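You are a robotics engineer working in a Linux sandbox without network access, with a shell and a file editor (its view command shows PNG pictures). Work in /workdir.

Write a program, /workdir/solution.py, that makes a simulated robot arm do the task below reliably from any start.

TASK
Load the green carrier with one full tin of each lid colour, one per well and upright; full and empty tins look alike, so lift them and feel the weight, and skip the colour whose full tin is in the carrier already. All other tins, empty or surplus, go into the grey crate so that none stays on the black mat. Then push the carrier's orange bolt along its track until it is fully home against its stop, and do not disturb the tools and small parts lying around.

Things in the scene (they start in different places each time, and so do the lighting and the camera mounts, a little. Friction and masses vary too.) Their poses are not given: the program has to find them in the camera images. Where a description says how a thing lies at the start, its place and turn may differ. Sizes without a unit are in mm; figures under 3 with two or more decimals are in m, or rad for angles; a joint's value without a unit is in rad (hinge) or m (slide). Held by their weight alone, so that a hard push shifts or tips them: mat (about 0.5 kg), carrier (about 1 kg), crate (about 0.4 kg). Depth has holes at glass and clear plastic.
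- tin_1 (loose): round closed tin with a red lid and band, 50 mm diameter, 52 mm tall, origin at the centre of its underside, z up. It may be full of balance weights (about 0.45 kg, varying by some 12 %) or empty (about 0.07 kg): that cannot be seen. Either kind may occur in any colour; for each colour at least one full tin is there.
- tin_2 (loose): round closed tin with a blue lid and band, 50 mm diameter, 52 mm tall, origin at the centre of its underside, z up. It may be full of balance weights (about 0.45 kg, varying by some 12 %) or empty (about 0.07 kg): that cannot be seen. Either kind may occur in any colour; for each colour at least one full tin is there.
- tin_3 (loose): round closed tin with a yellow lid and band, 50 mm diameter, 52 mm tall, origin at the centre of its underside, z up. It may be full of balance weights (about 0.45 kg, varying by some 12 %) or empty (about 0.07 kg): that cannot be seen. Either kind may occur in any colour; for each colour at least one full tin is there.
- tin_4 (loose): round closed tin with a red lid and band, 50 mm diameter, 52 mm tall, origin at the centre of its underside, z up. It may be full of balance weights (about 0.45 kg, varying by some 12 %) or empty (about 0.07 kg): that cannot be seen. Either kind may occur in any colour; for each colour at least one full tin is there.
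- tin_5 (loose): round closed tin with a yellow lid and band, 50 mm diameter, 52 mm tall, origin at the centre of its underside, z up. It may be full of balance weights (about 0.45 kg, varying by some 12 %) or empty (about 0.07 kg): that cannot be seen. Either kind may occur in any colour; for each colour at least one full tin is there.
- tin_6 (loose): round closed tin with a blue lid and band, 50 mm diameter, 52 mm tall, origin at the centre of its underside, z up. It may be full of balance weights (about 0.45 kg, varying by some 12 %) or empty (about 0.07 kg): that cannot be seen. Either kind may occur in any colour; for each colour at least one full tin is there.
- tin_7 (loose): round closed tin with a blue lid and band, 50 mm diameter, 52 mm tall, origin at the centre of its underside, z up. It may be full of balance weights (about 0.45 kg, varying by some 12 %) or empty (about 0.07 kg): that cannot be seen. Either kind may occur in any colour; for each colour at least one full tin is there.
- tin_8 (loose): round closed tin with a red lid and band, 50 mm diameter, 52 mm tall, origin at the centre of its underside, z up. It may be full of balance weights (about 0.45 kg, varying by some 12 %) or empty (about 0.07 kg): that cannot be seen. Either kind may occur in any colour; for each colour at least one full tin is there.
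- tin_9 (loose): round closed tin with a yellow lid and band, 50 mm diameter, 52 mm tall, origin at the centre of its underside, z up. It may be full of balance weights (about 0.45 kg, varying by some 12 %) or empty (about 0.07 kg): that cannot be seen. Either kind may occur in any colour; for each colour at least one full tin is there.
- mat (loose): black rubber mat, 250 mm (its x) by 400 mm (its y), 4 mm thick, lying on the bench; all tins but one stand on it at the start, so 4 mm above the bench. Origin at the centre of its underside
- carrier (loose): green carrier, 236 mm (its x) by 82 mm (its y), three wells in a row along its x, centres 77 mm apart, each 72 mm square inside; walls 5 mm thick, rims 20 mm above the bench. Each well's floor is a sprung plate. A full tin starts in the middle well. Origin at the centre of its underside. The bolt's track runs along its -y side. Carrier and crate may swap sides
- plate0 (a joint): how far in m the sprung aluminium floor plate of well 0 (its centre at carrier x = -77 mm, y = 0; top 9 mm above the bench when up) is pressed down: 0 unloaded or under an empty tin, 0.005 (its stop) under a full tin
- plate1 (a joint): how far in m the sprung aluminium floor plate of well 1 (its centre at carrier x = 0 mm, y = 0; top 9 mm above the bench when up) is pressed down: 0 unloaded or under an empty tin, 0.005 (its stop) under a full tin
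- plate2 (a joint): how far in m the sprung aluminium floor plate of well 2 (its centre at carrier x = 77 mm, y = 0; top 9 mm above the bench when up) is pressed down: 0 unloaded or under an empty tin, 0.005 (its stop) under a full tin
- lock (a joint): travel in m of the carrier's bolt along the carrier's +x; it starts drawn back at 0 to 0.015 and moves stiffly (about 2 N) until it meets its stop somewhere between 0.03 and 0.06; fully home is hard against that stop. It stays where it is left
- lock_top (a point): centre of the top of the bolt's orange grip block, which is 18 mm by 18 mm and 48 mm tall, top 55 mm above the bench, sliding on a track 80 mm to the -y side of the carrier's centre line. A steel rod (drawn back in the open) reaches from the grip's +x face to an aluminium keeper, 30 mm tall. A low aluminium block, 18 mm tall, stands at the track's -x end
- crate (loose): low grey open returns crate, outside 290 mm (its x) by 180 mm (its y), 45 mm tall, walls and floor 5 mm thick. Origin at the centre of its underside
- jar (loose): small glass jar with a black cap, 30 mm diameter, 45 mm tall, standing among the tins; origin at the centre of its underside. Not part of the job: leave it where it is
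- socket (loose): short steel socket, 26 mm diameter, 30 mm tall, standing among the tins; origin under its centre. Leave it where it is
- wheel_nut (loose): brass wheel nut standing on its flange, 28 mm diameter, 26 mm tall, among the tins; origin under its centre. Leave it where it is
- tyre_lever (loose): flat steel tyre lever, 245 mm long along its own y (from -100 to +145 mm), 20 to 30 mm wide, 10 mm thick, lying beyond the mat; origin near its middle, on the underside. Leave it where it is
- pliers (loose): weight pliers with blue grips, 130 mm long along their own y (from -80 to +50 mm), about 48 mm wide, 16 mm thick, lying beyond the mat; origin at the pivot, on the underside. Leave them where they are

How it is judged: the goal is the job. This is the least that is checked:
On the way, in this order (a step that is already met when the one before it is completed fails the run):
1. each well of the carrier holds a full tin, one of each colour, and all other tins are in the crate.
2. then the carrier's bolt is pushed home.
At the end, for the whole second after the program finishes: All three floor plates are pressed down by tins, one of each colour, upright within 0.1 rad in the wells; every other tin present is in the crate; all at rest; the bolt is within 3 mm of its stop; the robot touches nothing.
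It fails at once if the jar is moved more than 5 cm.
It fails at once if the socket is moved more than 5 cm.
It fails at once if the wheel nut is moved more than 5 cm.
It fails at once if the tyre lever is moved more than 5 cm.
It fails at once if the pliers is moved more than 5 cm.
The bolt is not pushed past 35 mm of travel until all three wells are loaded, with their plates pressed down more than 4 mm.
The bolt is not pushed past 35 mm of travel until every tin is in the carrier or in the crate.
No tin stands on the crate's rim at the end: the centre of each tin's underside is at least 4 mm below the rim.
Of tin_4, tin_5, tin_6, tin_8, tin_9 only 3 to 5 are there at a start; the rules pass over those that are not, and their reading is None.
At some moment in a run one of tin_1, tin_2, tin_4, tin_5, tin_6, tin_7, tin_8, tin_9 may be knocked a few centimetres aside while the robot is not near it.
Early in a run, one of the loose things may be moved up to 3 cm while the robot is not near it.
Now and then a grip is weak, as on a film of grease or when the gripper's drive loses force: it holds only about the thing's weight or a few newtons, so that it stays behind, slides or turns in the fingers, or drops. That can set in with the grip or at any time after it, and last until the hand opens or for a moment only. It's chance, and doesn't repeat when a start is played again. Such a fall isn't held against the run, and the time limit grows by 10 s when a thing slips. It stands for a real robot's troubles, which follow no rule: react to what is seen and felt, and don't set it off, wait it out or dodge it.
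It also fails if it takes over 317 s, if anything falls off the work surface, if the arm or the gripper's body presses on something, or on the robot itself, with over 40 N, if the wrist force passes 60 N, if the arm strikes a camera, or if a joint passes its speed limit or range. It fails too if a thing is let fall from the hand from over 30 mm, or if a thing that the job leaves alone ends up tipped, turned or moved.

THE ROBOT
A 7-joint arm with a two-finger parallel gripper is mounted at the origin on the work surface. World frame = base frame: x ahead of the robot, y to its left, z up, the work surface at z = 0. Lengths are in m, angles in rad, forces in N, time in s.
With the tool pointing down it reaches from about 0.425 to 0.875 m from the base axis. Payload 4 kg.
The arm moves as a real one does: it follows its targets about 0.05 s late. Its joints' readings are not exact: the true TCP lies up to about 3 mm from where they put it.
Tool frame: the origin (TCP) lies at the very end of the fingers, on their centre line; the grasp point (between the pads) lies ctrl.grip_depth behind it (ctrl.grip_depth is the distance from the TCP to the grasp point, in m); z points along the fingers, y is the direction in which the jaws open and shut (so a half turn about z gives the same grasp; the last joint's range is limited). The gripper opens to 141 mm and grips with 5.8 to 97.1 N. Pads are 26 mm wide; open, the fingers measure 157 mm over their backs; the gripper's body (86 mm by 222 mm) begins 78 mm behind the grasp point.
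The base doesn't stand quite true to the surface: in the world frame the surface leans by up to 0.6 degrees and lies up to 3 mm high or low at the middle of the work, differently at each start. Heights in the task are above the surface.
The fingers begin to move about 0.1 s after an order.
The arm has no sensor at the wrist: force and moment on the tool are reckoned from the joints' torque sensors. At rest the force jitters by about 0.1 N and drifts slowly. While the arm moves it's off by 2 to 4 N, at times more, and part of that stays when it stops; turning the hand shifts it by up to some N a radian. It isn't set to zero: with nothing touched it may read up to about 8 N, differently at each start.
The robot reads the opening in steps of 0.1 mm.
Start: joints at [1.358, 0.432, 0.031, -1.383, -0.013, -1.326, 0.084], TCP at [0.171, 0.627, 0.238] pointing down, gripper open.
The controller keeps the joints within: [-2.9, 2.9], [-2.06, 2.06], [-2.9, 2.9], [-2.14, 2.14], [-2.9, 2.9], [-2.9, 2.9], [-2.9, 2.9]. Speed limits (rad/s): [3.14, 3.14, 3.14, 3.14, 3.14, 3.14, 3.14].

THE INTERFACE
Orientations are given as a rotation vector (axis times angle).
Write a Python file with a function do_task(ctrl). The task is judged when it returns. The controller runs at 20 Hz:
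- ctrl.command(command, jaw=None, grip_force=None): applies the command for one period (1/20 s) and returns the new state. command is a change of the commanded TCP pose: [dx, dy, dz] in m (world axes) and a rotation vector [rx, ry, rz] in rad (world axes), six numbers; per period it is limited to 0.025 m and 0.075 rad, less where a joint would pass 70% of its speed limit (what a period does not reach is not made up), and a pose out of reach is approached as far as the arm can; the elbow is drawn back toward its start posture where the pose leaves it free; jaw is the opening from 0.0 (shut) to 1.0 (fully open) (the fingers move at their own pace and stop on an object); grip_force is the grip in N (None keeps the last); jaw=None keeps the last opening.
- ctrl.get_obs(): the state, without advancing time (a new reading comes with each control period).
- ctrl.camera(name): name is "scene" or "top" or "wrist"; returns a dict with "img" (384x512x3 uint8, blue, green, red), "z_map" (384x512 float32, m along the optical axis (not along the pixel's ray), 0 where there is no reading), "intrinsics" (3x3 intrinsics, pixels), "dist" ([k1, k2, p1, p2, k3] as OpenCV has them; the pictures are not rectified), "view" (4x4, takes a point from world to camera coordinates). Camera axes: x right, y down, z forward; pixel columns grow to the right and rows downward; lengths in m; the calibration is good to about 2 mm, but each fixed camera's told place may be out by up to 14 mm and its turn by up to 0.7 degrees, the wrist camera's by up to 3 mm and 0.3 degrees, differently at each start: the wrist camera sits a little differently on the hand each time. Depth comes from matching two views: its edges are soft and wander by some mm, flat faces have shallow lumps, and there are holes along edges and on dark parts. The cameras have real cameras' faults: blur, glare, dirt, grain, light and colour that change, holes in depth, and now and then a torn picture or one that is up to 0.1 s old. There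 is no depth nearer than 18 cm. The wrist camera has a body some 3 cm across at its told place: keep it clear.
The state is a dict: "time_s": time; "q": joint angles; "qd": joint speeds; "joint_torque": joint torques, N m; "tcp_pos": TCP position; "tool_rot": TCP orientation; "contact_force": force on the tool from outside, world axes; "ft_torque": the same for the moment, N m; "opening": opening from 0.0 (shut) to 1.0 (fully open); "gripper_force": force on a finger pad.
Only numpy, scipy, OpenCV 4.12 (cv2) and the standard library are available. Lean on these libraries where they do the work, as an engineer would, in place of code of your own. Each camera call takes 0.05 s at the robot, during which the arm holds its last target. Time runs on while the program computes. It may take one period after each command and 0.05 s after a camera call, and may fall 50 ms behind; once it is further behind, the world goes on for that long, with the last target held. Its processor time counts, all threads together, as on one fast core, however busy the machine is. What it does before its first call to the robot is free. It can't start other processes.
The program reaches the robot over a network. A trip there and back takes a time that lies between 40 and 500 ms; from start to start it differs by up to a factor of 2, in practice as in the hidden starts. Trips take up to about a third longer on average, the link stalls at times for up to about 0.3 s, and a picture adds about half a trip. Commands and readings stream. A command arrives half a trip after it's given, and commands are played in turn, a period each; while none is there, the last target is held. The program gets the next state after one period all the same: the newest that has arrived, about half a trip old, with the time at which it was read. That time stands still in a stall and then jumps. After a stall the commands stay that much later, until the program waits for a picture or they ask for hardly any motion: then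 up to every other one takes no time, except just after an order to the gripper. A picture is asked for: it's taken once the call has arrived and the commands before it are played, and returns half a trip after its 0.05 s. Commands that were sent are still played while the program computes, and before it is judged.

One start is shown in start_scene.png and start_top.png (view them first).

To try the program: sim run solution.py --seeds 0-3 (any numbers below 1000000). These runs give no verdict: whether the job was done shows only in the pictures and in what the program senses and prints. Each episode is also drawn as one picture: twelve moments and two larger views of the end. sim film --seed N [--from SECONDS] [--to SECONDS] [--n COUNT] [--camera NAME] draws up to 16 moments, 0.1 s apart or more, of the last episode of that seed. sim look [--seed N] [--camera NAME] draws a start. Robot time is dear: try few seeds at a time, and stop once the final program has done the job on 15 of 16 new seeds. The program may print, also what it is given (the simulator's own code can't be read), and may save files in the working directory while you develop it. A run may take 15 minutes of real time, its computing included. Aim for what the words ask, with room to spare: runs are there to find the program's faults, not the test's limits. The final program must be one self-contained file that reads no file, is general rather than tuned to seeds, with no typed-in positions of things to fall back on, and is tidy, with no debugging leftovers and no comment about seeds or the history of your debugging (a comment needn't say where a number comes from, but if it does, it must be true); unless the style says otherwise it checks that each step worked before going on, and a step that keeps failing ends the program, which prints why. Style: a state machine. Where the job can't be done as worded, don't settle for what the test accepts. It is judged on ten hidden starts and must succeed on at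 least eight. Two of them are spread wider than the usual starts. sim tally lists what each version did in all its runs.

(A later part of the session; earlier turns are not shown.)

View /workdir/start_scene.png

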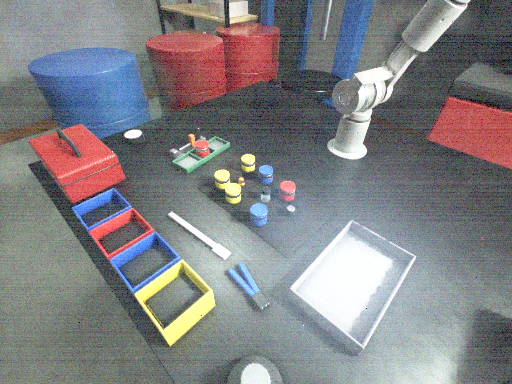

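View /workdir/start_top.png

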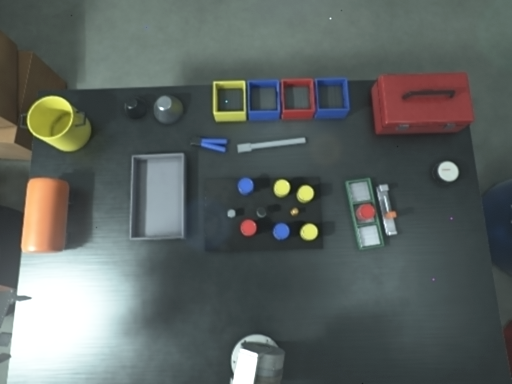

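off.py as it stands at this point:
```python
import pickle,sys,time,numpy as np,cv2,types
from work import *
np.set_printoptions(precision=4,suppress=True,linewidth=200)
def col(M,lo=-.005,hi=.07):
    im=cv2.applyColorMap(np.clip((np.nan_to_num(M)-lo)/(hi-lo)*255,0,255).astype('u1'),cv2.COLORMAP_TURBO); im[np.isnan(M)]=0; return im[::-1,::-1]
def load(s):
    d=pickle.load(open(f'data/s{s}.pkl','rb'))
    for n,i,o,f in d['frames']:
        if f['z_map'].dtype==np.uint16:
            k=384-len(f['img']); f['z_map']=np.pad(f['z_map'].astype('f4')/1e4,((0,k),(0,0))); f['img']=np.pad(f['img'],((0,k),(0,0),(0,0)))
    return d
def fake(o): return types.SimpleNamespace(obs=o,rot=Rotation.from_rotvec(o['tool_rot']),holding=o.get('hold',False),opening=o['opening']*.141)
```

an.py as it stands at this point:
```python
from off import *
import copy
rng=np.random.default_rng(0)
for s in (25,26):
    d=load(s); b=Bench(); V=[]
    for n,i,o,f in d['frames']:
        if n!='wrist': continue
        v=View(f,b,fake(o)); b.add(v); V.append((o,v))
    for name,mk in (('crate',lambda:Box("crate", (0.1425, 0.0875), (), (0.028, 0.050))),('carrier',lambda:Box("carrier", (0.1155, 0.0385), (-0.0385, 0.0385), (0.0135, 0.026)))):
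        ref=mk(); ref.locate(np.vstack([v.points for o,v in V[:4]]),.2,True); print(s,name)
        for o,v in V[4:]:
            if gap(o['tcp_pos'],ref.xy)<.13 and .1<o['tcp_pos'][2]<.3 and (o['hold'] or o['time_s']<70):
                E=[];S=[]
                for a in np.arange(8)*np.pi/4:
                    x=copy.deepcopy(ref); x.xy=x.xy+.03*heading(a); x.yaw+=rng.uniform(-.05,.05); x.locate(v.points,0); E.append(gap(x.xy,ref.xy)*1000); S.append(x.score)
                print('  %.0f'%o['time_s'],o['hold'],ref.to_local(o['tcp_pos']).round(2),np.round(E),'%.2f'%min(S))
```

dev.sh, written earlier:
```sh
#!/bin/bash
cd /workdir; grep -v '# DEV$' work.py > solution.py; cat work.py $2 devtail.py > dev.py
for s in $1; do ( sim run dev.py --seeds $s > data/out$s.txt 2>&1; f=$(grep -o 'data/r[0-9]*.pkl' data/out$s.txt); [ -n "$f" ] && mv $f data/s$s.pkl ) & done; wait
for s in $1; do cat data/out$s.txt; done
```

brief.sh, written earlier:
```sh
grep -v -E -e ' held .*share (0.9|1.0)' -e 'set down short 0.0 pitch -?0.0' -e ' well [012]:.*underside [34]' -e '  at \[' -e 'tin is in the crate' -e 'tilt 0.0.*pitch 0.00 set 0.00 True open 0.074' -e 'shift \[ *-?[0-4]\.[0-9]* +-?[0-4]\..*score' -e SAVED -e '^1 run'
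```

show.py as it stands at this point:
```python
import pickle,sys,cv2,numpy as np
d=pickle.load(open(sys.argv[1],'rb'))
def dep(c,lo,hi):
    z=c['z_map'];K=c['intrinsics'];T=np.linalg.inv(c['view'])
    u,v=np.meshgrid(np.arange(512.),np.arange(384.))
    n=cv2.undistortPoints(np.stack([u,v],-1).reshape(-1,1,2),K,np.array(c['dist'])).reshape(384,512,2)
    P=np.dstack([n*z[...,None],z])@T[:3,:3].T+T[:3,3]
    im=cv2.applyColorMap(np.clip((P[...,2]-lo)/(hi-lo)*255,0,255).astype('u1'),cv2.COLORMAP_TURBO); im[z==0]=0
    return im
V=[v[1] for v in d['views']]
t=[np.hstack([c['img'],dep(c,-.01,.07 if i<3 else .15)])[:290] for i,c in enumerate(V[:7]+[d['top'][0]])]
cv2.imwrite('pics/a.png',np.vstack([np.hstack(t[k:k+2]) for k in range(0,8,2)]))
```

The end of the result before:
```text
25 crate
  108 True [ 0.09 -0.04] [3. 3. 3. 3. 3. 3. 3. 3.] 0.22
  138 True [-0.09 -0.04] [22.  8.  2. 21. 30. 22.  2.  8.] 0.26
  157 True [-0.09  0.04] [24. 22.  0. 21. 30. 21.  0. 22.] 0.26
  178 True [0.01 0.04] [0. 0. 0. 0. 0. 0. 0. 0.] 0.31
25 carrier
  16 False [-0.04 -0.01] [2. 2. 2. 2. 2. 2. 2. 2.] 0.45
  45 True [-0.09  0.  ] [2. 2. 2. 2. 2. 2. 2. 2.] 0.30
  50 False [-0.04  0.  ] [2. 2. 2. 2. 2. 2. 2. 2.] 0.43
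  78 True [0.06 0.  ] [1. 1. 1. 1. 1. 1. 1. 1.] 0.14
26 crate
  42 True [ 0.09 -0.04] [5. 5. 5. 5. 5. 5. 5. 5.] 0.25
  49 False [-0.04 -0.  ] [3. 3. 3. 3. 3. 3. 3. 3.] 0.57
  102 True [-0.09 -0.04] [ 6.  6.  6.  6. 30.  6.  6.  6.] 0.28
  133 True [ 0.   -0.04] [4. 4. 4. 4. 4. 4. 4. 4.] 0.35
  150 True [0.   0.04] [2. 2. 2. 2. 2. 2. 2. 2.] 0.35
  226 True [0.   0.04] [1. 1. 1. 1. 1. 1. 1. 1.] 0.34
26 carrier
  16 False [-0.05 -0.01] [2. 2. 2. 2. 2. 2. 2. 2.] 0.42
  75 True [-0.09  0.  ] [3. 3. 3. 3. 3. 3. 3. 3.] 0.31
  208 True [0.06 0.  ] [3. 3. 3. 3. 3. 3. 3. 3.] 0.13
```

```bash
cd /workdir; rm data/s2[4-6].pkl; sed -i "s/-e SAVED/-e SAVED -e ' inspect .*score 0.[5-9]' -e ' force .* shift ' -e profile/" brief.sh; ./dev.sh "24 27 28" scen_drop.py | sh brief.sh
```

```text
seed 24: ran (165.94 s, 1.48 s of it while the program computed)
  peaks (forces smoothed over 0.04 s; joint_speed as a share of its limit): {'wrist_N': 14.4, 'joint_speed': 0.4}
  printed:
      11.4 s    carrier [ 0.49233068 -0.3931093 ] 0.002 0.66 crate [0.57770337 0.35072088] -0.117 0.78
      13.2 s  yellow is loaded already; to sort: red, blue, yellow, yellow, blue, red
      22.9 s  DROP at [0.651 0.193 0.113]
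      23.7 s  DISCARD: the tin slipped out of the fingers
      36.0 s  red tin weighs 4.5 N: full
      42.4 s    set down short 2.8 pitch 0.02
      44.7 s  red is loaded in well 0
      54.4 s  blue tin weighs 4.1 N: full
      56.1 s  DROP at [ 0.635 -0.26   0.108]
      56.8 s  LOAD: the tin slipped out of the fingers
      73.0 s    set down short 3.2 pitch 0.02
      85.0 s  DROP at [ 0.498 -0.078  0.109]
      85.8 s  DISCARD: the tin slipped out of the fingers
     113.7 s  blue tin weighs 0.9 N: empty
     116.2 s  DROP at [0.518 0.337 0.112]
     116.9 s  DISCARD: the tin slipped out of the fingers
     121.9 s    tin yellow [654.5 188.6  28.5] tilt 0.129 axis [0.01 0.13 0.99] grasp yaw 1.52 pitch 0.10 set -0.03 True open 0.074 room 47.2
     164.3 s  stopped: only 6 of 7 tins can be found
seed 24 drawn, picture: /workdir/pics/film_24_24.png
seed 27: ran (203.73 s, 2.08 s of it while the program computed)
  peaks (forces smoothed over 0.04 s; joint_speed as a share of its limit): {'wrist_N': 6.54, 'joint_speed': 0.4}
  printed:
      10.0 s    carrier [ 0.47967101 -0.3488223 ] -0.051 0.71 crate [0.5705597 0.3905513] -0.089 0.78
      11.9 s  yellow is loaded already; to sort: yellow, yellow, blue, red, blue, blue, red
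      20.8 s  DROP at [0.658 0.362 0.114]
      21.6 s  DISCARD: the tin slipped out of the fingers
      34.5 s  red tin weighs 4.9 N: full
      42.6 s  red is loaded in well 0
      52.5 s  blue tin weighs 4.5 N: full
      54.3 s  DROP at [ 0.646 -0.25   0.112]
      55.0 s  LOAD: the tin slipped out of the fingers
      66.6 s  blue tin weighs 4.7 N: full
      75.1 s  blue is loaded in well 2
      84.0 s  DROP at [0.631 0.21  0.112]
      84.8 s  DISCARD: the tin slipped out of the fingers
      99.0 s    crate shift [-2.6  6.5 15.4] score 0.41
     115.0 s  DROP at [0.495 0.134 0.11 ]
     115.8 s  DISCARD: the tin slipped out of the fingers
     138.9 s    tin blue [513.5 271.2  24.1] tilt 1.577 axis [ 0.09  1.   -0.01] grasp yaw 1.48 pitch 0.00 set -0.01 False open 0.074 room 25.6
     160.6 s    tin blue [ 703.8 -392.8   24.5] tilt 1.572 axis [ 0.99 -0.14 -0.  ] grasp yaw -0.14 pitch -0.40 set -0.40 False open 0.074 room 24.0
     174.1 s    set down short 0.0 pitch -0.40
     185.8 s  wells: ['red', 'yellow', 'blue']; 5 tins in the crate, 0 loose
     193.1 s    drag 1.35
     202.1 s    bolt from [-26.96616075 -79.88769783] carrier shift [ 2.7 -0.6 22.5]
     202.1 s  the bolt is home after 38 mm
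     202.1 s  done
seed 27 drawn, picture: /workdir/pics/film_25_27.png
seed 28: ran (257.38 s, 4.22 s of it while the program computed)
  peaks (forces smoothed over 0.04 s; joint_speed as a share of its limit): {'wrist_N': 6.02, 'joint_speed': 0.62}
  printed:
      11.5 s    carrier [ 0.47757853 -0.434578  ] -0.014 0.63 crate [0.46762374 0.31808255] 0.065 0.71
      13.9 s  red is loaded already; to sort: blue, yellow, blue, blue, red, yellow, yellow
      23.9 s  yellow tin weighs -0.0 N: empty
      25.0 s  DROP at [0.565 0.254 0.112]
      25.8 s  DISCARD: the tin slipped out of the fingers
      30.5 s    tin yellow [425.   25.3  28.6] tilt 0.012 axis [-0.01  0.    1.  ] grasp yaw 0.06 pitch 0.10 set 0.10 True open 0.074 room 22.0
      38.0 s  yellow tin weighs 4.4 N: full
      44.4 s    set down short 0.0 pitch 0.11
      46.6 s  yellow is loaded in well 0
      55.3 s  DROP at [0.57  0.088 0.111]
      56.1 s  DISCARD: the tin slipped out of the fingers
      61.6 s    tin yellow [432.9 -65.1  28.6] tilt 0.013 axis [-0.01 -0.    1.  ] grasp yaw -0.02 pitch 0.10 set 0.10 True open 0.074 room 20.0
      73.3 s    set down short 0.0 pitch 0.11
      86.1 s  blue tin weighs 5.1 N: full
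      87.3 s  DROP at [ 0.516 -0.357  0.112]
      88.1 s  LOAD: the tin slipped out of the fingers
     100.3 s  blue tin weighs 4.8 N: full
     104.6 s  blue tin is put down upright
     115.1 s  blue tin weighs 4.2 N: full
     115.6 s  DROP at [ 0.574 -0.135  0.112]
     116.4 s  PARK: the tin slipped out of the fingers
     128.1 s  blue tin weighs 0.2 N: empty
     140.0 s    tin red [435.7 196.8  24.1] tilt 1.573 axis [-0.11  0.99 -0.  ] grasp yaw 1.68 pitch 0.00 set -0.00 False open 0.074 room 16.0
     158.9 s    tin blue [ 528.  -156.1   28.6] tilt 1.570 axis [-0.91 -0.41  0.  ] grasp yaw 0.42 pitch 0.00 set -0.00 False open 0.066 room 13.2
     169.9 s  blue tin is put down lying
     174.0 s    tin blue [ 563.9 -175.5   28.5] tilt 1.574 axis [-0.77 -0.64 -0.  ] grasp yaw 0.69 pitch -0.80 set 0.77 True open 0.074 room 39.5
     187.4 s    set down short 0.0 pitch 0.77
     188.6 s  blue tin is put down upright
     200.5 s  blue tin weighs 4.9 N: full
     204.3 s  blue tin is put down upright
     214.6 s  blue tin weighs 4.1 N: full
     218.2 s  blue tin is put down upright
     228.4 s  blue tin weighs 4.3 N: full
     231.9 s  blue tin is put down upright
     242.1 s  blue tin weighs 4.5 N: full
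     245.7 s  blue tin is put down upright
     255.9 s  blue tin weighs 4.3 N: full
     255.9 s  stopped: tins keep having to be put down and taken up again
seed 28 drawn, picture: /workdir/pics/film_23_28.png
```

```bash
cd /workdir; cat > an.py <<'E'
from off import *
cv2.imwrite('pics/a.png',np.vstack([col(load(s)['height']) for s in (24,28)]))
E
python3 an.py; sed -n '/87.3 s/,/116.4/p' data/out28.txt; sed -n '/56.1 s/,$p' data/out24.txt
```

View /workdir/pics/a.png

View /workdir/pics/film_24_24.png

```text
      87.3 s  DROP at [ 0.516 -0.357  0.112]
      88.1 s  LOAD: the tin slipped out of the fingers
      92.9 s    tin blue [ 538.1 -165.1   28.6] tilt 0.011 axis [-0.01  0.01  1.  ] grasp yaw 0.10 pitch 0.00 set 0.00 True open 0.074 room 19.6
     100.3 s  blue tin weighs 4.8 N: full
     101.4 s    held [1.8 0.7 6.7] [-0.029 -0.    -1.   ] share 0.99 n 3390 expected [0.1 0.1 3. ] [-0.008 -0.008 -1.   ]
     103.5 s    set down short 0.0 pitch 0.03
     104.6 s  blue tin is put down upright
     107.8 s    tin blue [ 572.7 -135.3   28.7] tilt 0.010 axis [-0.01  0.    1.  ] grasp yaw -0.10 pitch 0.00 set 0.00 True open 0.074 room 46.0
     115.1 s  blue tin weighs 4.2 N: full
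     115.6 s  DROP at [ 0.574 -0.135  0.112]
     116.0 s    held [17.3 -9.8 24.5] [ 0.207 -0.147 -0.967] share 1.00 n 1897 expected [0.2 0.  3. ] [-0.01  -0.001 -1.   ]
     116.4 s  PARK: the tin slipped out of the fingers
      56.1 s  DROP at [ 0.635 -0.26   0.108]
      56.8 s  LOAD: the tin slipped out of the fingers
      61.5 s    tin yellow [636.8 -82.2  28.5] tilt 0.007 axis [-0.   -0.01  1.  ] grasp yaw -0.65 pitch 0.00 set 0.00 True open 0.074 room 21.6
      70.2 s    held [ 0.5 -0.4  3.6] [-0.016 -0.001 -1.   ] share 0.99 n 2908 expected [-0.  -0.1  3. ] [ 0.003  0.006 -1.   ]
      70.2 s    crate shift [ 1.3  2.6 -0.1] score 0.25
      73.0 s    set down short 3.2 pitch 0.02
      75.6 s    inspect crate score 0.73 [578.7 352.1] -0.110
      75.6 s  yellow tin is in the crate
      75.6 s    at [90. 41.]
      78.7 s    tin red [ 513.1 -162.7   28.7] tilt 0.005 axis [-0. -0.  1.] grasp yaw -0.18 pitch 0.00 set 0.00 True open 0.074 room 34.0
      85.0 s  DROP at [ 0.498 -0.078  0.109]
      85.8 s  DISCARD: the tin slipped out of the fingers
      89.8 s    tin red [497.5 -31.2  28.6] tilt 0.005 axis [-0. -0.  1.] grasp yaw -0.06 pitch 0.00 set 0.00 True open 0.074 room 58.3
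      97.6 s    held [ 0.1 -0.1  3.4] [-0.016 -0.001 -1.   ] share 1.00 n 2783 expected [ 0.  -0.1  3. ] [-0.003  0.004 -1.   ]
      97.6 s    crate shift [-0.2 -1.   0.7] score 0.26
     100.8 s    set down short 0.0 pitch 0.02
     103.4 s    inspect crate score 0.73 [578.7 352.2] -0.110
     103.4 s  red tin is in the crate
     103.4 s    at [-0. 39.]
     106.6 s    tin blue [ 635.8 -167.3   28.7] tilt 0.002 axis [-0.  0.  1.] grasp yaw -0.13 pitch 0.00 set 0.00 True open 0.074 room 44.0
     113.7 s  blue tin weighs 0.9 N: empty
     116.2 s  DROP at [0.518 0.337 0.112]
     116.9 s  DISCARD: the tin slipped out of the fingers
     121.9 s    tin yellow [654.5 188.6  28.5] tilt 0.129 axis [0.01 0.13 0.99] grasp yaw 1.52 pitch 0.10 set -0.03 True open 0.074 room 47.2
     132.6 s    held [ 0.1 -3.3  2.3] [ 0.022 -0.006 -1.   ] share 1.00 n 3108 expected [-0.4  0.   2.9] [ 0.028  0.    -1.   ]
     132.6 s    crate shift [-0.3 -1.1  3.7] score 0.25
     135.4 s    set down short 0.0 pitch -0.02
     137.9 s    inspect crate score 0.72 [578.6 352.3] -0.110
     137.9 s  yellow tin is in the crate
     137.9 s    at [ 90. -41.]
     164.3 s  stopped: only 6 of 7 tins can be found
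    SAVED data/r213586078.pkl
seed 24 drawn, picture: /workdir/pics/film_24_24.png
1 run
```

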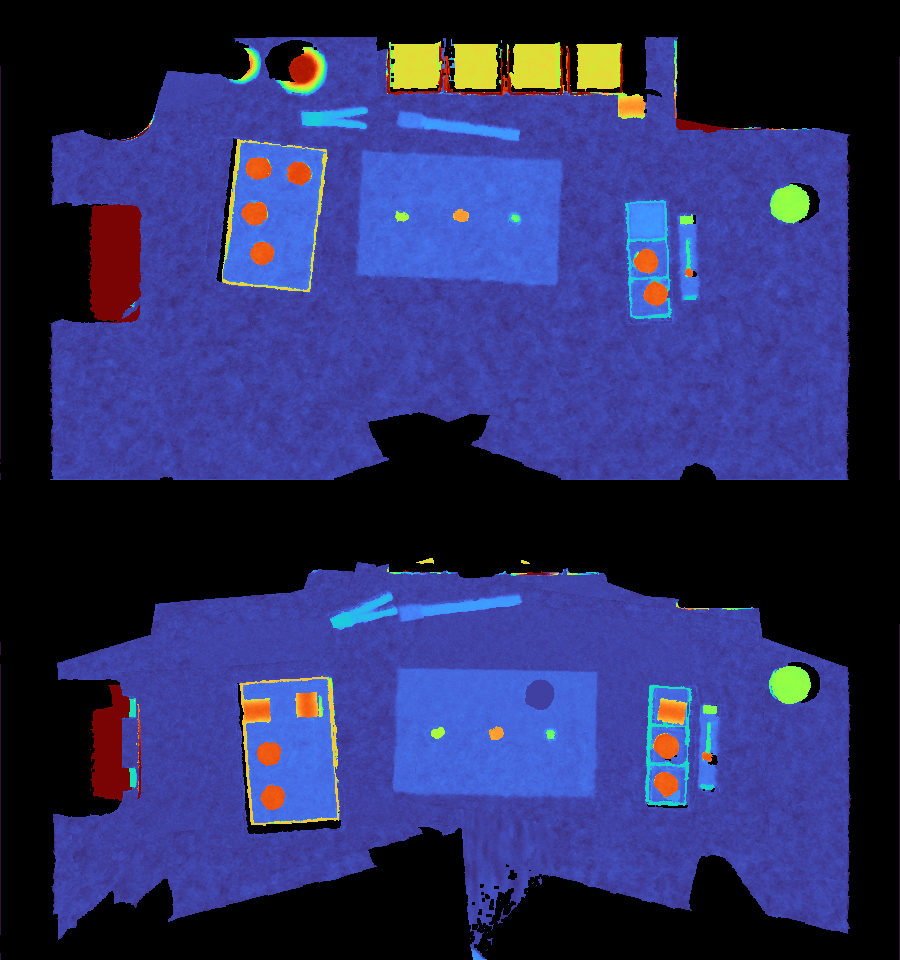

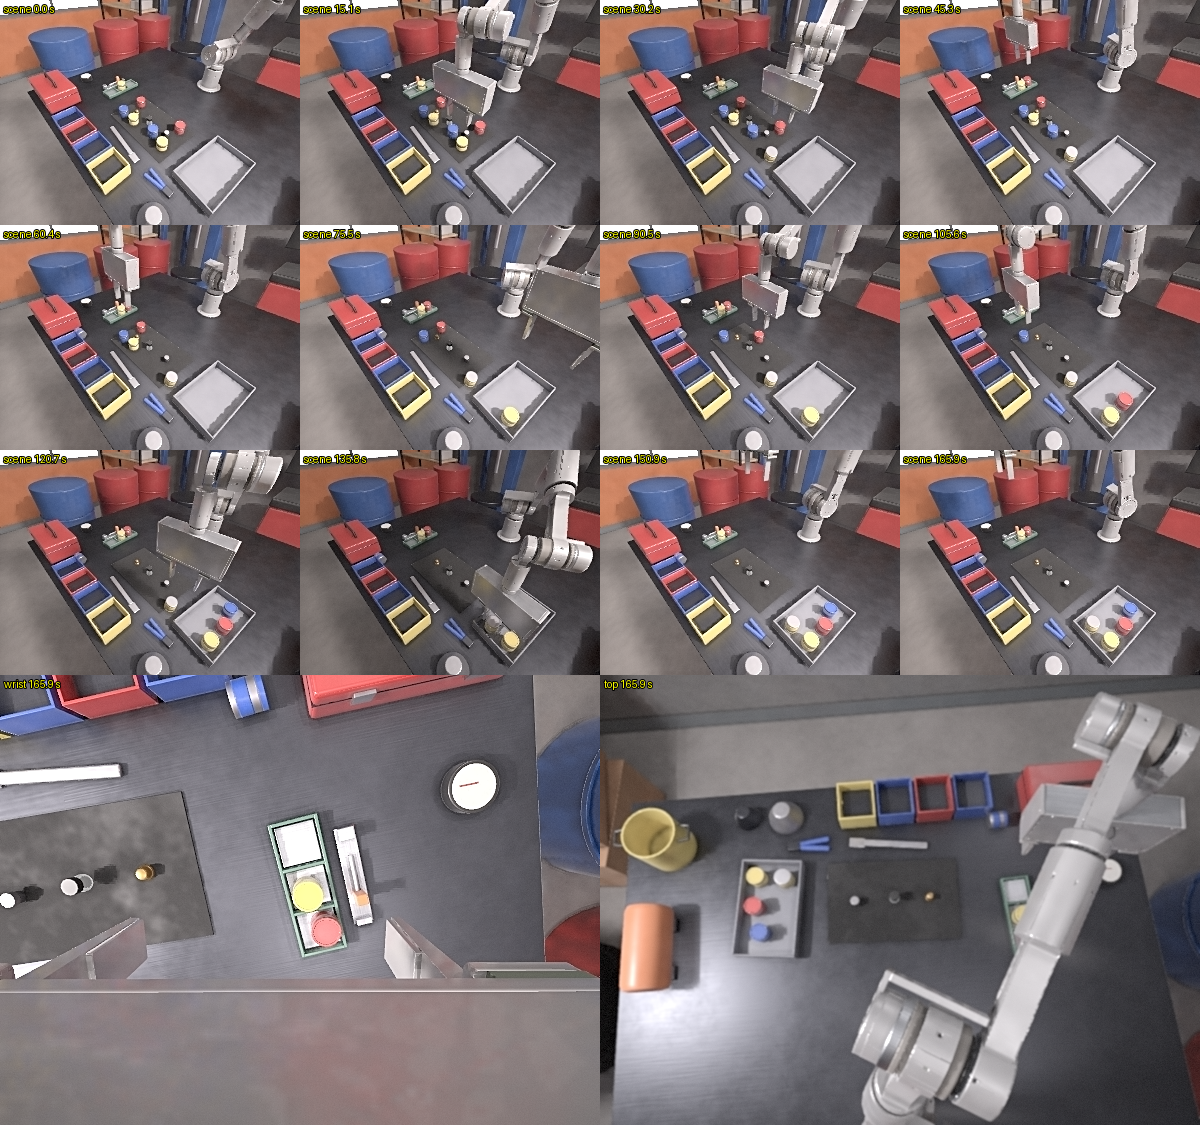

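```bash
cd /workdir; sed -i 's/(view.points\[:, 2\] > 0.02) \& (view.points\[:, 2\] < 0.12)/(view.points[:, 2] > 0.012) \& (view.points[:, 2] < 0.12)/' work.py; cat > an.py <<'E'
from off import *
for s in (24,27,28):
    d=load(s); b=Bench(); L=d['log']; rows=[]
    for n,i,o,f in d['frames']:
        if n!='wrist': continue
        v=View(f,b,fake(o)); b.add(v)
        if o['hold'] or o['tcp_pos'][2]<.12: continue
        for x in b.blobs():
            if x.top<.053: continue
            t=Tin(np.r_[x.xy,x.top-.026],UP); P,px=b.seen_at(x.xy,.031); al,rad=t.coordinates(P); st=colour_votes(px).sum(1)
            up=(rad>.02)&(abs(al-.009)<.004); lo=(rad>.02)&(abs(al+.009)<.004); face=(rad<.017)&(al>.02)
            rows.append((o['time_s'],*x.xy,x.level,st[face].mean(),up.sum(),st[up].sum()/(up.sum()+5),lo.sum(),st[lo].sum()/(lo.sum()+5)))
    R=np.array(rows); D=R[:,6]-R[:,8]; print(s,len(R),np.percentile(D,[0,10,50,90,97,100]))
    print(R[(D>-.05)|(R[:,4]<.1)].round(2)[::2][:30])
    for k in range(1,len(L)):
        if L[k-1]['hold'] and not L[k]['hold'] and L[k]['tcp_pos'][2]<.06:
            print('   t %.0f dFz %.1f  err %.1f'%(L[k]['time_s'],L[k]['contact_force'][2]-np.mean([o['contact_force'][2] for o in L[k-35:k-15]]),(L[k-1]['tcp_pos']-L[k-1]['cmd'])[2]*1000),end=';')
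    print()
E
python3 an.py
```

```text
24 218 [-0.5712 -0.4043 -0.1492  0.176   0.33    0.4246]
[[  4.27   0.64   0.13   1.     0.    41.     0.42  28.     0.47]
 [  6.66   0.64  -0.17   1.     1.    33.     0.84  33.     0.77]
 [  6.66   0.62   0.05   1.     0.99  65.     0.68  61.     0.71]
 [  6.66   0.64   0.13   1.     0.    59.     0.46  47.     0.57]
 [  9.01   0.5    0.12   1.     0.64  80.     0.78  79.     0.72]
 [  9.01   0.64   0.12   1.     0.    94.     0.32  77.     0.48]
 [  9.01   0.51  -0.16   1.     0.72  44.     0.88  40.     0.78]
 [  9.01   0.64  -0.17   1.     0.92  50.     0.81  55.     0.68]
 [ 11.36   0.51  -0.16   1.     0.51  72.     0.8   65.     0.74]
 [ 11.36   0.64  -0.08   1.     0.05 106.     0.36 107.     0.62]
 [ 11.36   0.5    0.12   1.     0.64  83.     0.76  77.     0.72]
 [ 13.17   0.64   0.12   1.     0.    94.     0.32  77.     0.48]
 [ 13.17   0.5    0.12   1.     0.64  83.     0.76  77.     0.72]
 [ 15.81   0.49  -0.39   1.     0.    97.     0.06 103.     0.32]
 [ 26.12   0.49  -0.39   1.     0.    97.     0.06 103.     0.32]
 [ 26.12   0.66   0.19   0.     0.    24.     0.     7.     0.  ]
 [ 28.71   0.65   0.19   0.     0.   120.     0.28  93.     0.01]
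 [ 44.66   0.51   0.12   1.     0.83 112.     0.8   97.     0.7 ]
 [ 44.66   0.49  -0.39   1.     0.07 151.     0.09 141.     0.24]
 [ 47.25   0.66   0.19   0.     0.   238.     0.13 185.     0.01]
 [ 47.25   0.42  -0.41   1.     0.    46.     0.14  60.     0.01]
 [ 47.25   0.5    0.12   1.     0.84  95.     0.78  89.     0.73]
 [ 59.28   0.49  -0.39   1.     0.07 173.     0.07 146.     0.23]
 [ 59.28   0.5    0.13   1.     0.84  68.     0.73  65.     0.69]
 [ 61.52   0.49  -0.39   1.     0.07 173.     0.07 146.     0.23]
 [ 61.52   0.5    0.13   1.     0.84  68.     0.73  65.     0.69]
 [ 75.62   0.66   0.19   0.     0.   385.     0.33 409.     0.1 ]
 [ 75.62   0.67   0.38   1.     0.    33.     0.26  26.     0.07]
 [ 78.72   0.66   0.19   0.     0.   385.     0.33 409.     0.1 ]
 [ 88.18   0.49  -0.39   1.     0.06 286.     0.05 237.     0.18]]
   t 42 dFz 20.8  err -0.0;   t 73 dFz 11.9  err -0.0;   t 101 dFz -1.2  err -0.3;   t 135 dFz 1.0  err 0.2;
27 238 [-0.495  -0.3308 -0.0892  0.1821  0.2348  0.2955]
[[  3.19   0.62   0.05   1.     1.    42.     0.61  38.     0.65]
 [  5.5    0.52   0.06   1.     1.    61.     0.65  43.     0.6 ]
 [  5.5    0.48  -0.02   1.     1.    64.     0.66  54.     0.71]
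 [  7.77   0.66   0.14   1.     0.86 105.     0.53  79.     0.57]
 [  7.77   0.58  -0.07   1.     1.    75.     0.62  94.     0.63]
 [  7.77   0.52   0.06   1.     1.    88.     0.61  63.     0.48]
 [ 10.03   0.66   0.14   1.     0.86 105.     0.53  79.     0.57]
 [ 10.03   0.59  -0.17   1.     0.92  81.     0.63  73.     0.46]
 [ 10.03   0.52   0.05   1.     0.9   96.     0.41  66.     0.42]
 [ 11.89   0.59  -0.17   1.     0.94 171.     0.35 145.     0.36]
 [ 11.89   0.48  -0.03   1.     0.89 130.     0.49 172.     0.35]
 [ 11.89   0.61   0.05   1.     1.   114.     0.56 129.     0.61]
 [ 14.45   0.48  -0.03   1.     0.89 130.     0.49 172.     0.35]
 [ 14.45   0.62   0.05   1.     1.   169.     0.6  182.     0.64]
 [ 24.04   0.62   0.05   1.     1.   196.     0.66 209.     0.69]
 [ 24.04   0.69   0.44   0.     0.22  61.     0.27  11.     0.09]
 [ 26.71   0.48  -0.03   1.     0.89 130.     0.49 172.     0.35]
 [ 26.71   0.69   0.44   0.     0.22  61.     0.27  11.     0.09]
 [ 42.56   0.62   0.05   1.     1.   247.     0.69 252.     0.66]
 [ 42.56   0.48  -0.03   1.     0.89 130.     0.49 237.     0.31]
 [ 42.56   0.69   0.44   0.     0.22  61.     0.27  11.     0.09]
 [ 45.12   0.48  -0.35   1.     0.96 141.     0.5  146.     0.52]
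 [ 45.12   0.48  -0.02   1.     0.83 172.     0.51 278.     0.34]
 [ 57.41   0.48  -0.03   1.     0.83 182.     0.51 288.     0.34]
 [ 57.41   0.4   -0.35   1.     0.88  79.     0.31  49.     0.08]
 [ 59.42   0.48  -0.02   1.     0.9  216.     0.53 311.     0.33]
 [ 59.42   0.69   0.44   0.     0.22  61.     0.27  11.     0.09]
 [ 75.08   0.48  -0.35   1.     0.84 186.     0.45 180.     0.46]
 [ 77.09   0.69   0.44   0.     0.22  61.     0.27  11.     0.09]
 [ 89.1    0.69   0.45   0.     0.29 336.     0.23  46.     0.12]]
   t 40 dFz 3.0  err 0.1;   t 73 dFz 2.0  err 0.3;   t 103 dFz -0.1  err -0.9;   t 134 dFz 0.3  err -0.3;   t 153 dFz 0.7  err -0.3;   t 174 dFz 0.3  err -0.0;
28 276 [-0.5549 -0.4092  0.0545  0.1854  0.2342  0.2808]
[[  6.76   0.58  -0.13   1.     1.    29.     0.35  28.     0.17]
 [  6.76   0.58  -0.04   1.     1.    62.     0.61  65.     0.62]
 [  9.15   0.48  -0.43   1.     1.    34.     0.3   30.     0.3 ]
 [  9.15   0.58  -0.13   1.     1.    42.     0.34  41.     0.18]
 [  9.15   0.44  -0.07   1.     0.99  73.     0.13  64.     0.12]
 [ 11.49   0.58  -0.13   1.     1.    75.     0.22  71.     0.11]
 [ 11.49   0.48  -0.43   1.     1.    54.     0.41  43.     0.34]
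 [ 13.95   0.44  -0.16   1.     0.84 196.     0.08 200.     0.05]
 [ 13.95   0.58  -0.13   1.     0.99  76.     0.22  85.     0.1 ]
 [ 13.95   0.43  -0.07   1.     0.74 114.     0.12  92.     0.06]
 [ 16.69   0.58  -0.04   1.     1.   175.     0.45 163.     0.4 ]
 [ 16.69   0.44  -0.16   1.     0.84 196.     0.08 200.     0.05]
 [ 16.69   0.43  -0.07   1.     0.74 114.     0.12  92.     0.06]
 [ 28.05   0.44  -0.16   1.     0.84 196.     0.08 200.     0.05]
 [ 28.05   0.58  -0.13   1.     0.99 216.     0.15 206.     0.15]
 [ 28.05   0.55   0.38   0.     0.73  39.     0.12  18.     0.  ]
 [ 30.49   0.44  -0.15   1.     0.9  294.     0.08 277.     0.06]
 [ 30.49   0.58  -0.04   1.     1.   305.     0.51 256.     0.48]
 [ 30.49   0.55   0.38   0.     0.73  39.     0.12  18.     0.  ]
 [ 46.65   0.48  -0.43   1.     0.86 135.     0.41 135.     0.25]
 [ 46.65   0.42   0.03   1.     0.87 148.     0.18 131.     0.18]
 [ 46.65   0.4   -0.43   1.     1.    35.     0.09  31.     0.  ]
 [ 46.65   0.57  -0.12   1.     0.98 120.     0.12 124.     0.1 ]
 [ 49.05   0.48  -0.43   1.     0.86 135.     0.41 135.     0.25]
 [ 49.05   0.42   0.03   1.     0.87 148.     0.18 131.     0.18]
 [ 49.05   0.4   -0.43   1.     1.    35.     0.09  31.     0.  ]
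 [ 59.42   0.48  -0.43   1.     0.86 135.     0.41 135.     0.25]
 [ 59.42   0.4   -0.43   1.     1.    35.     0.09  31.     0.  ]
 [ 59.42   0.55   0.38   0.     0.7   94.     0.14  45.     0.03]
 [ 61.57   0.44  -0.15   1.     0.9  479.     0.08 438.     0.05]]
   t 44 dFz 2.7  err 0.1;   t 73 dFz -0.1  err -0.1;   t 104 dFz 2.8  err -0.4;   t 135 dFz -0.4  err -0.2;   t 154 dFz -1.2  err 0.1;   t 169 dFz -0.7  err 0.2;   t 187 dFz 4.8  err 0.9;   t 203 dFz -0.3  err -0.2;   t 217 dFz 0.3  err -0.3;   t 231 dFz 0.6  err -0.3;   t 245 dFz 1.9  err -0.4;
```

```bash
cd /workdir && wc -l work.py && sed -n 1,480p work.py
```

```bash
cd /workdir && sed -n 480,900p work.py
```

```bash
cd /workdir && sed -n 900,1400p work.py; cat dev.sh brief.sh ed.py scen_drop.py devtail.py
```

```text
1362 work.py
"""Load the carrier with one full tin of each colour, crate the rest, push the bolt home.

Geometry comes from the wrist camera's depth, fused into a height map of the bench;
colours are voted on over many views.  `Job` is the state machine: each state checks
its own result and names the next state, or raises `Setback`, which leads to RECOVER.

Lengths are in m, angles in rad, forces in N.  A "height" is measured from the bench,
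a "z" in the world frame.
"""
from collections import Counter
from dataclasses import dataclass
from enum import Enum, auto

import cv2
import numpy as np
from scipy.optimize import least_squares
from scipy.spatial.transform import Rotation

# The robot.
PERIOD = 0.05
JAW_STROKE = 0.141
FINGER_THICKNESS, FINGER_WIDTH, PAD_SETBACK = 0.008, 0.026, 0.0115
BODY_HALF_X, BODY_HALF_Y, BODY_SETBACK = 0.043, 0.111, 0.0895
SHOULDER = np.array([0.0, 0.0, 0.243])
HAND_LENGTH = 0.362                 # from the wrist joint to the TCP
ARM_SPAN = (0.470, 0.910)           # usable distance from the shoulder to the wrist joint
SENSOR_SETBACK = 0.22               # from the point that moments refer to, to the TCP
MAX_TWIST = 2.0                     # hand yaw allowed to either side of the arm's azimuth
MAX_PITCH = 0.8

# The things.
COLOURS = ("red", "yellow", "blue")
TIN_RADIUS, TIN_HEIGHT = 0.025, 0.052
EMPTY_WEIGHT, FULL_WEIGHT = 0.7, 4.4
WELL_X = (-0.077, 0.0, 0.077)
PLATE_UP, PLATE_DOWN, CARRIER_RIM = 0.009, 0.004, 0.020
TRACK_Y, BOLT_SIZE, BOLT_TOP = -0.080, 0.018, 0.055
BOLT_LEAST_TRAVEL, BOLT_MOST_TRAVEL = 0.015, 0.060
CRATE_INSIDE = np.array([0.140, 0.085])     # half sizes
CRATE_FLOOR, CRATE_RIM = 0.005, 0.045
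MAT_THICKNESS = 0.004

# How the job is done.
GRIP_FORCE = 22.0
SET_DOWN_GRIP_FORCE = 14.0          # lets a tin that lands early slide rather than jam
GRIP_ABOVE_MIDDLE = 0.0145          # also keeps the held lid within the camera's depth range
RELEASE_OPENING = 0.061
CARRY_HEIGHT, HOVER_HEIGHT, INSPECT_HEIGHT, SURVEY_HEIGHT = 0.108, 0.15, 0.21, 0.41
PUSH_HEIGHT = 0.037
BUMP_FORCE = 9.0
MAX_SETBACKS = 5
MAX_PARKINGS = 8

UP = np.array([0.0, 0.0, 1.0])


class Setback(Exception):
    """A step did not work, but may be tried again."""


class Slip(Setback):
    """The tin has left the fingers."""


class GiveUp(Exception):
    """The job cannot be finished."""


# -------------------------------------------------------------------------- geometry

def wrap(angle):
    return (angle + np.pi) % (2 * np.pi) - np.pi


def heading(angle):
    return np.stack([np.cos(angle), np.sin(angle)], axis=-1)


def azimuth(xy):
    return np.arctan2(xy[..., 1], xy[..., 0])


def gap(a, b=(0.0, 0.0)):
    """Horizontal distance between points."""
    return np.linalg.norm(np.asarray(a)[..., :2] - np.asarray(b)[..., :2], axis=-1)


def at_height(xy, height):
    xy = np.asarray(xy)[..., :2]
    return np.concatenate([xy, np.broadcast_to(height, xy.shape[:-1])[..., None]], axis=-1)


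def outward_yaw(yaw, xy):
    """Of the two yaws that give the same grasp, the one with the camera facing outward."""
    return azimuth(xy) + wrap(2 * (yaw - azimuth(xy))) / 2


def hand_rotation(yaw, pitch=0.0):
    """Tool pointing down, leaning by `pitch` about its jaw axis toward its camera side."""
    return Rotation.from_euler("ZYX", [yaw, pitch, np.pi])


def reachable(tcp, yaw, pitch):
    lean = at_height(heading(yaw) * np.sin(pitch)[..., None], np.cos(pitch))
    span = np.linalg.norm(tcp + HAND_LENGTH * lean - SHOULDER, axis=-1)
    return (span > ARM_SPAN[0]) & (span < ARM_SPAN[1]) & (np.abs(yaw - azimuth(tcp)) < MAX_TWIST)


def reaching_pitch(tcp, yaw, pitches):
    """The first of the pitches at which the arm reaches the TCP; failing that, the first."""
    return pitches[np.argmax(reachable(tcp, yaw, pitches))]


# ---------------------------------------------------------------------------- motion

class Arm:
    """Smooth Cartesian moves and force gauging on top of the incremental controller."""

    def __init__(self, ctrl):
        self.ctrl = ctrl
        self.obs = ctrl.get_obs()
        self.readings = [self.obs]
        self.idle_readings = []             # taken while the empty hand travelled
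        self.jaw, self.grip_force = 1.0, GRIP_FORCE
        self.holding = False
        self.adopt_reading()

    @property
    def opening(self):
        return self.obs["opening"] * JAW_STROKE

    def adopt_reading(self):
        """Take the pose that the resting arm reports for its target."""
        self.pos = np.array(self.obs["tcp_pos"])
        self.rot = Rotation.from_rotvec(self.obs["tool_rot"])
        yaw, self.pitch, _ = self.rot.as_euler("ZYX")
        self.yaw = azimuth(self.pos) + wrap(yaw - azimuth(self.pos))

    def step(self, pos=None, rot=None):
        """Command one period; returns whether a new reading came with it."""
        pos = self.pos if pos is None else pos
        rot = self.rot if rot is None else rot
        change = np.r_[pos - self.pos, (rot * self.rot.inv()).as_rotvec()]
        self.pos, self.rot = pos, rot
        self.obs = self.ctrl.command(change, jaw=self.jaw, grip_force=self.grip_force)
        fresh = self.obs["time_s"] > self.readings[-1]["time_s"]
        if fresh:
            self.readings.append(self.obs)
        if self.holding and self.opening < 2 * TIN_RADIUS - 0.008:
            self.holding = False
            for share in (0.75, 0.5, 0.25):
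                self.step(self.pos + share * change[:3] * (1, 1, change[2] > 0))
            raise Slip("the tin slipped out of the fingers")
        return fresh

    def move(self, pos, yaw=None, pitch=None, via=None, speed=0.3, guard=None):
        """Minimum-jerk move, straight or along the polyline `via` (xy, ends included).

        Returns False if `guard` cut it short.
        """
        start = np.array([self.pos[2], self.yaw, self.pitch])
        goal = np.array([pos[2], self.yaw if yaw is None else yaw,
                         self.pitch if pitch is None else pitch])
        line = np.array([self.pos[:2], pos[:2]]) if via is None else via
        along = np.r_[0, np.cumsum(gap(line[1:], line[:-1]) + 1e-9)]
        length = np.hypot(along[-1], goal[0] - start[0])
        _, yawing, pitching = np.abs(goal - start)
        duration = 0.5 + max(length / speed, yawing / 0.75) + pitching / 0.7
        t = np.linspace(0, 1, int(duration / PERIOD) + 1)[1:]
        for s in 10 * t ** 3 - 15 * t ** 4 + 6 * t ** 5:
            xy = [np.interp(s * along[-1], along, line[:, k]) for k in (0, 1)]
            z, self.yaw, self.pitch = start + s * (goal - start)
            self.step(np.r_[xy, z], hand_rotation(self.yaw, self.pitch))
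            if guard and guard():
                return False
        return True

    def move_to_z(self, z, **options):
        return self.move(np.r_[self.pos[:2], z], **options)

    def travel(self, pos, yaw, pitch):
        """Take the empty hand to a pose, along an arc about the base."""
        radii = np.linspace(gap(self.pos), gap(pos), 30)[:, None]
        arc = radii * heading(np.linspace(azimuth(self.pos), azimuth(pos), 30))
        mark = len(self.readings)
        self.move(pos, yaw, pitch, via=arc, speed=0.33)
        self.idle_readings += self.readings[mark + 4:]

    def settle(self, guard=None):
        """Wait until the TCP rests on its target, or at least sways about it; else False."""
        for _ in range(45):
            self.step()
            if guard and guard():
                return False
            recent = np.array([o["tcp_pos"] for o in self.readings[-4:]])
            if (np.linalg.norm(recent[-1] - self.pos) < 0.003
                    and np.linalg.norm(np.ptp(recent, axis=0)) < 0.0007):
                return True
        middle = np.mean([o["tcp_pos"] for o in self.readings[-20:]], axis=0)
        return np.linalg.norm(middle - self.pos) < 0.003

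    def come_to_rest(self):
        """Settle, and correct the book-kept target, which drifts where the arm is limited."""
        if not self.settle():
            self.adopt_reading()
            return
        self.pos = self.pos + 0.4 * (self.obs["tcp_pos"] - self.pos)
        error = Rotation.from_rotvec(self.obs["tool_rot"]) * self.rot.inv()
        self.rot = Rotation.from_rotvec(0.4 * error.as_rotvec()) * self.rot

    def lower(self, z, brink=None):
        """Go straight down, yielding at a contact; returns how far short of z it ended.

        Readings come late and the arm is stiff, so it pauses just below `brink`, the z at
        which a misplaced hand would strike, and goes on only if nothing is felt there.
        """
        free = np.mean([o["contact_force"][2] for o in self.readings[-3:]])

        def bumped():
            return min(o["contact_force"][2] for o in self.readings[-2:]) - free > BUMP_FORCE

        for stop in [z] if brink is None else [brink - 0.003, z]:
            if self.move_to_z(stop, speed=0.08, guard=bumped):
                self.settle(guard=bumped)
            if bumped():
                contact_z = self.obs["tcp_pos"][2]
                self.step(np.r_[self.pos[:2], min(contact_z, self.pos[2] + 0.024)])
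                return contact_z - z
        return 0.0

    def set_jaws(self, width):
        self.jaw = float(np.clip(width / JAW_STROKE, 0, 1))

    def wait_for_jaws(self):
        """Wait until the fingers have reached their order or stopped on something."""
        for _ in range(50):
            self.step()
            last = self.readings[-3:]
            still = np.ptp([o["opening"] for o in last]) * JAW_STROKE < 0.0005
            squeezing = self.jaw == 0 and all(o["gripper_force"] > 1.0 for o in last)
            if abs(self.opening - self.jaw * JAW_STROKE) < 0.0015 or (still and squeezing):
                return

    def gauge(self, readings, direction):
        """Force on the fingertips along a direction, plus a constant, for each reading.

        The errors of force and moment come from the same joint sensors.  Their covariance,
        learnt from the empty hand, lets generalised least squares cancel much of them.
        """
        def wrenches(some):
            return np.array([np.r_[o["contact_force"], o["ft_torque"]] for o in some])

        covariance = np.cov(wrenches(self.idle_readings).T) + np.diag([0.01] * 3 + [3e-4] * 3)
        signature = np.r_[direction, np.cross(self.rot.apply(SENSOR_SETBACK * UP), direction)]
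        weights = np.linalg.solve(covariance, signature)
        return wrenches(readings) @ weights / (weights @ signature)

    def sinking_force(self, since):
        """Mean upward force over the readings from index `since` in which the hand sank."""
        pairs = zip(self.readings[since:], self.readings[since + 1:])
        sinking = [b for a, b in pairs if a["tcp_pos"][2] - b["tcp_pos"][2] > 0.0005]
        if len(sinking) < 4:
            raise Setback("too few force readings to weigh with")
        return float(np.median(self.gauge(sinking, UP)))


# ------------------------------------------------------------------------ perception

class View:
    """One picture as a cloud of (x, y, height) points, less those on the robot's hand."""

    _rays = {}

    def __init__(self, frame, bench, arm=None):
        depth = cv2.medianBlur(frame["z_map"], 3)
        to_world = np.linalg.inv(frame["view"])
        world = (self.rays(frame) * depth[..., None]) @ to_world[:3, :3].T + to_world[:3, 3]
        valid = depth > 0
        box = np.ones((3, 3), np.uint8)
        # Soft depth edges give points in mid-air; they show as very steep surfaces.
        solid = valid & (cv2.dilate(depth, box) - cv2.erode(depth, box) < 0.016 * depth)
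        keep = valid
        if arm:
            tool = (world - arm.obs["tcp_pos"]) @ arm.rot.as_matrix()
            reach_x, reach_z = (0.045, 0.058) if arm.holding else (0.02, 0.005)
            hand = (valid & (np.abs(tool[..., 0]) < reach_x) & (tool[..., 2] < reach_z)
                    & (np.abs(tool[..., 1]) < arm.opening / 2 + 0.025))
            self.in_hand = tool[hand & solid]
            blind = cv2.morphologyEx((hand | ~valid).astype(np.uint8), cv2.MORPH_OPEN, box)
            labels = cv2.connectedComponents(blind)[1]
            hand |= (labels == labels[-1, labels.shape[1] // 2]) & (blind > 0)
            keep = valid & (cv2.dilate(hand.astype(np.uint8), np.ones((11, 11), np.uint8)) == 0)
        self.points, self.solid = world[keep], solid[keep]
        self.plane = bench.fit_plane(self.points[self.solid][::23])
        self.points[:, 2] -= self.points[:, :2] @ self.plane[:2] + self.plane[2]
        self.pixels = cv2.blur(frame["img"], (3, 3))[keep]

    @classmethod
    def rays(cls, frame):
        key = np.asarray(frame["intrinsics"]).tobytes()
        if key not in cls._rays:
            rows, cols = frame["z_map"].shape
            grid = np.dstack(np.meshgrid(np.arange(cols), np.arange(rows))).astype(np.float32)
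            xy = cv2.undistortPoints(grid.reshape(-1, 1, 2), np.asarray(frame["intrinsics"]),
                                     np.asarray(frame["dist"], float))
            cls._rays[key] = np.dstack([xy.reshape(rows, cols, 2), np.ones((rows, cols))])
        return cls._rays[key]


def colour_votes(pixels):
    """For each pixel, how strongly (0 to 1) it shows each of COLOURS."""
    if not len(pixels):
        return np.zeros((0, 3))
    hue = cv2.cvtColor(pixels[None], cv2.COLOR_BGR2HSV)[0, :, 0].astype(int) * 2
    strength = np.clip((np.ptp(pixels, axis=1) - 32.0) / 60, 0, 1)
    kinds = [(hue > 325) | (hue < 20), (hue > 38) & (hue < 80), (hue > 190) & (hue < 250)]
    return np.stack(kinds, axis=1) * strength[:, None]


@dataclass
class Blob:
    """A likely tin, as the map shows it."""
    xy: np.ndarray
    top: float
    level: bool


class Bench:
    """Height map of the work area, in which a newer view overrides an older one."""

    CELL = 0.002
    ORIGIN = np.array([0.05, -0.9])
    SHAPE = (480, 900)

    def __init__(self):
        self.height = np.full(self.SHAPE, np.nan, np.float32)
        self.floor = np.full(self.SHAPE, np.nan, np.float32)     # bench, mat or crate bottom
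        self.clutter = np.zeros(self.SHAPE, np.float32)          # tall things around the work
        self.samples = []                                        # raised points and their pixels
        self.valid_from = np.zeros(self.SHAPE, np.int16)         # first view since a cell changed
        self.plane = np.zeros(3)

    @classmethod
    def cells(cls, points):
        index = np.floor((np.asarray(points)[..., :2] - cls.ORIGIN) / cls.CELL).astype(int)
        return tuple(np.clip(index[..., k], 0, cls.SHAPE[k] - 1) for k in (0, 1))

    @classmethod
    def place(cls, cells):
        return cls.ORIGIN + (np.stack(cells, axis=-1) + 0.5) * cls.CELL

    @classmethod
    def raster(cls, points):
        """Highest point in each cell, pinholes filled; NaN where nothing was seen."""
        top = np.full(cls.SHAPE, -1.0, np.float32)
        np.maximum.at(top, cls.cells(points), points[:, 2].astype(np.float32))
        top = np.where(top > -1, top, cv2.morphologyEx(top, cv2.MORPH_CLOSE, np.ones((3, 3))))
        return np.where(top > -1, top, np.nan)

    @classmethod
    def distance_to(cls, mask):
        return cv2.distanceTransform((~mask).astype(np.uint8), cv2.DIST_L2, 5) * cls.CELL

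    @classmethod
    def paint_disc(cls, layer, xy, radius, value):
        row, col = cls.cells(xy)
        cv2.circle(layer, (int(col), int(row)), round(radius / cls.CELL), value, -1)

    @classmethod
    def patch(cls, layer, xy, half=0.012):
        (r0, r1), (c0, c1) = cls.cells([xy[:2] - half, xy[:2] + half])
        return layer[r0:r1 + 1, c0:c1 + 1]

    def z(self, xy, height):
        return float(np.dot(xy[:2], self.plane[:2]) + self.plane[2] + height)

    def fit_plane(self, world):
        """The bench plane as one view sees it: the lower envelope of its lowest points."""
        z = world[:, 2] - np.nan_to_num(self.floor[self.cells(world)])
        low = np.abs(z) < 0.025
        if low.sum() < 100:
            return self.plane
        basis, z = np.c_[world[low, :2], np.ones(low.sum())], z[low]
        plane = self.plane
        for iteration in range(16):
            residual = z - basis @ plane
            if iteration < 12:
                weight = np.where(residual > 0, 0.15, 0.85) / np.maximum(np.abs(residual), 4e-4)
            else:
                weight = (np.abs(residual) < 0.0018) + 1e-6
            plane = np.linalg.solve((basis.T * weight) @ basis, (basis.T * weight) @ z)
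        return plane

    def add(self, view):
        self.plane = view.plane
        new = self.raster(view.points[view.solid])
        self.valid_from[np.abs(new - self.height) > 0.012] = len(self.samples)
        self.height = np.where(np.isnan(new), self.height, new)
        first = np.isnan(self.floor) & (new < 0.008)
        self.floor[first] = MAT_THICKNESS * (new[first] > 0.0025)
        self.add_colours(view)

    def add_colours(self, view):
        raised = np.flatnonzero((view.points[:, 2] > 0.012) & (view.points[:, 2] < 0.12))[::2]
        self.samples.append((view.points[raised].astype(np.float32), view.pixels[raised]))

    def add_clutter(self, view):
        """Note tall things ahead of the waiting arm, widened by a fixed camera's error."""
        tall = view.points[(view.points[:, 2] > 0.085) & (view.points[:, 0] > 0.36)]
        tall = cv2.medianBlur(cv2.dilate(np.nan_to_num(self.raster(tall)), None), 5)
        self.clutter = cv2.dilate(tall, np.ones((15, 15), np.uint8))

    def erase(self, tin):
        """Take a lifted tin off the map, leaving whatever it stood on."""
        radius = TIN_RADIUS + (0.004 if tin.tilt < 0.08 else 0.01)
        underside = tin.centre[2] - tin.half_height
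        self.paint_disc(self.height, tin.centre, radius, underside if underside > 0.04 else 0.0)
        self.paint_disc(self.valid_from, tin.centre, radius, len(self.samples))

    def seen_at(self, xy, radius):
        """Points and pixels of the thing at xy, from all views since it got there."""
        first = min(int(np.median(self.patch(self.valid_from, xy))), len(self.samples) - 1)
        points, pixels = (np.vstack(part) for part in zip(*self.samples[first:]))
        near = gap(points, xy) < radius
        return points[near], pixels[near]

    def colour_at(self, xy):
        """Lid and band both vote, as glare can bleach a lid to white."""
        votes = colour_votes(self.seen_at(xy, TIN_RADIUS + 0.004)[1]).sum(axis=0)
        second, best = np.argsort(votes)[-2:]
        return COLOURS[best] if votes[best] > max(8, 3 * votes[second]) else None

    def shows_bare_metal(self, xy, top):
        """Whether the top face at xy has only ever looked grey, as a tin's underside does."""
        points, pixels = self.seen_at(xy, 0.017)
        face = pixels[points[:, 2] > top - 0.015]
        if len(face) < 50:
            return False
        grey = (np.ptp(face, axis=1) < 32) & (face.max(axis=1) < 245)
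        return grey.mean() > 0.25 and colour_votes(face).sum(axis=1).mean() < 0.05

    def blobs(self):
        """Raised patches as large as a tin, upright or not."""
        raised = (self.height > 0.036).astype(np.uint8)
        unseen = np.isnan(self.height)
        raised[unseen] = cv2.morphologyEx(raised, cv2.MORPH_CLOSE, np.ones((5, 5)))[unseen]
        width = self.distance_to(raised == 0)
        width[(self.distance_to(width > 0.033) < 0.055) | (self.clutter > 0)] = 0
        found = []
        while width.max() > 0.016:
            xy = self.place(np.unravel_index(width.argmax(), self.SHAPE))
            self.paint_disc(width, xy, 0.038, 0)
            low, middle, high = np.nanpercentile(self.patch(self.height, xy), [10, 50, 90])
            if 0.045 < middle < 0.12 and 0.2 < gap(xy) < 0.87:
                found.append(Blob(xy, high, high - low < 0.0022))
        return found


@dataclass
class Tin:
    """A tin measured from close by: its middle, and its axis, which points to the lid."""
    centre: np.ndarray
    axis: np.ndarray

    @property
    def tilt(self):
        return np.arccos(np.clip(self.axis[2], -1, 1))

    @property
    def half_height(self):
        return TIN_HEIGHT / 2 * abs(self.axis[2]) + TIN_RADIUS * gap(self.axis)

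    @property
    def across(self):
        return np.linalg.svd(self.axis[None])[2][1:]

    def coordinates(self, points):
        """Distance of the points along the axis and from it."""
        offset = points - self.centre
        along = offset @ self.axis
```

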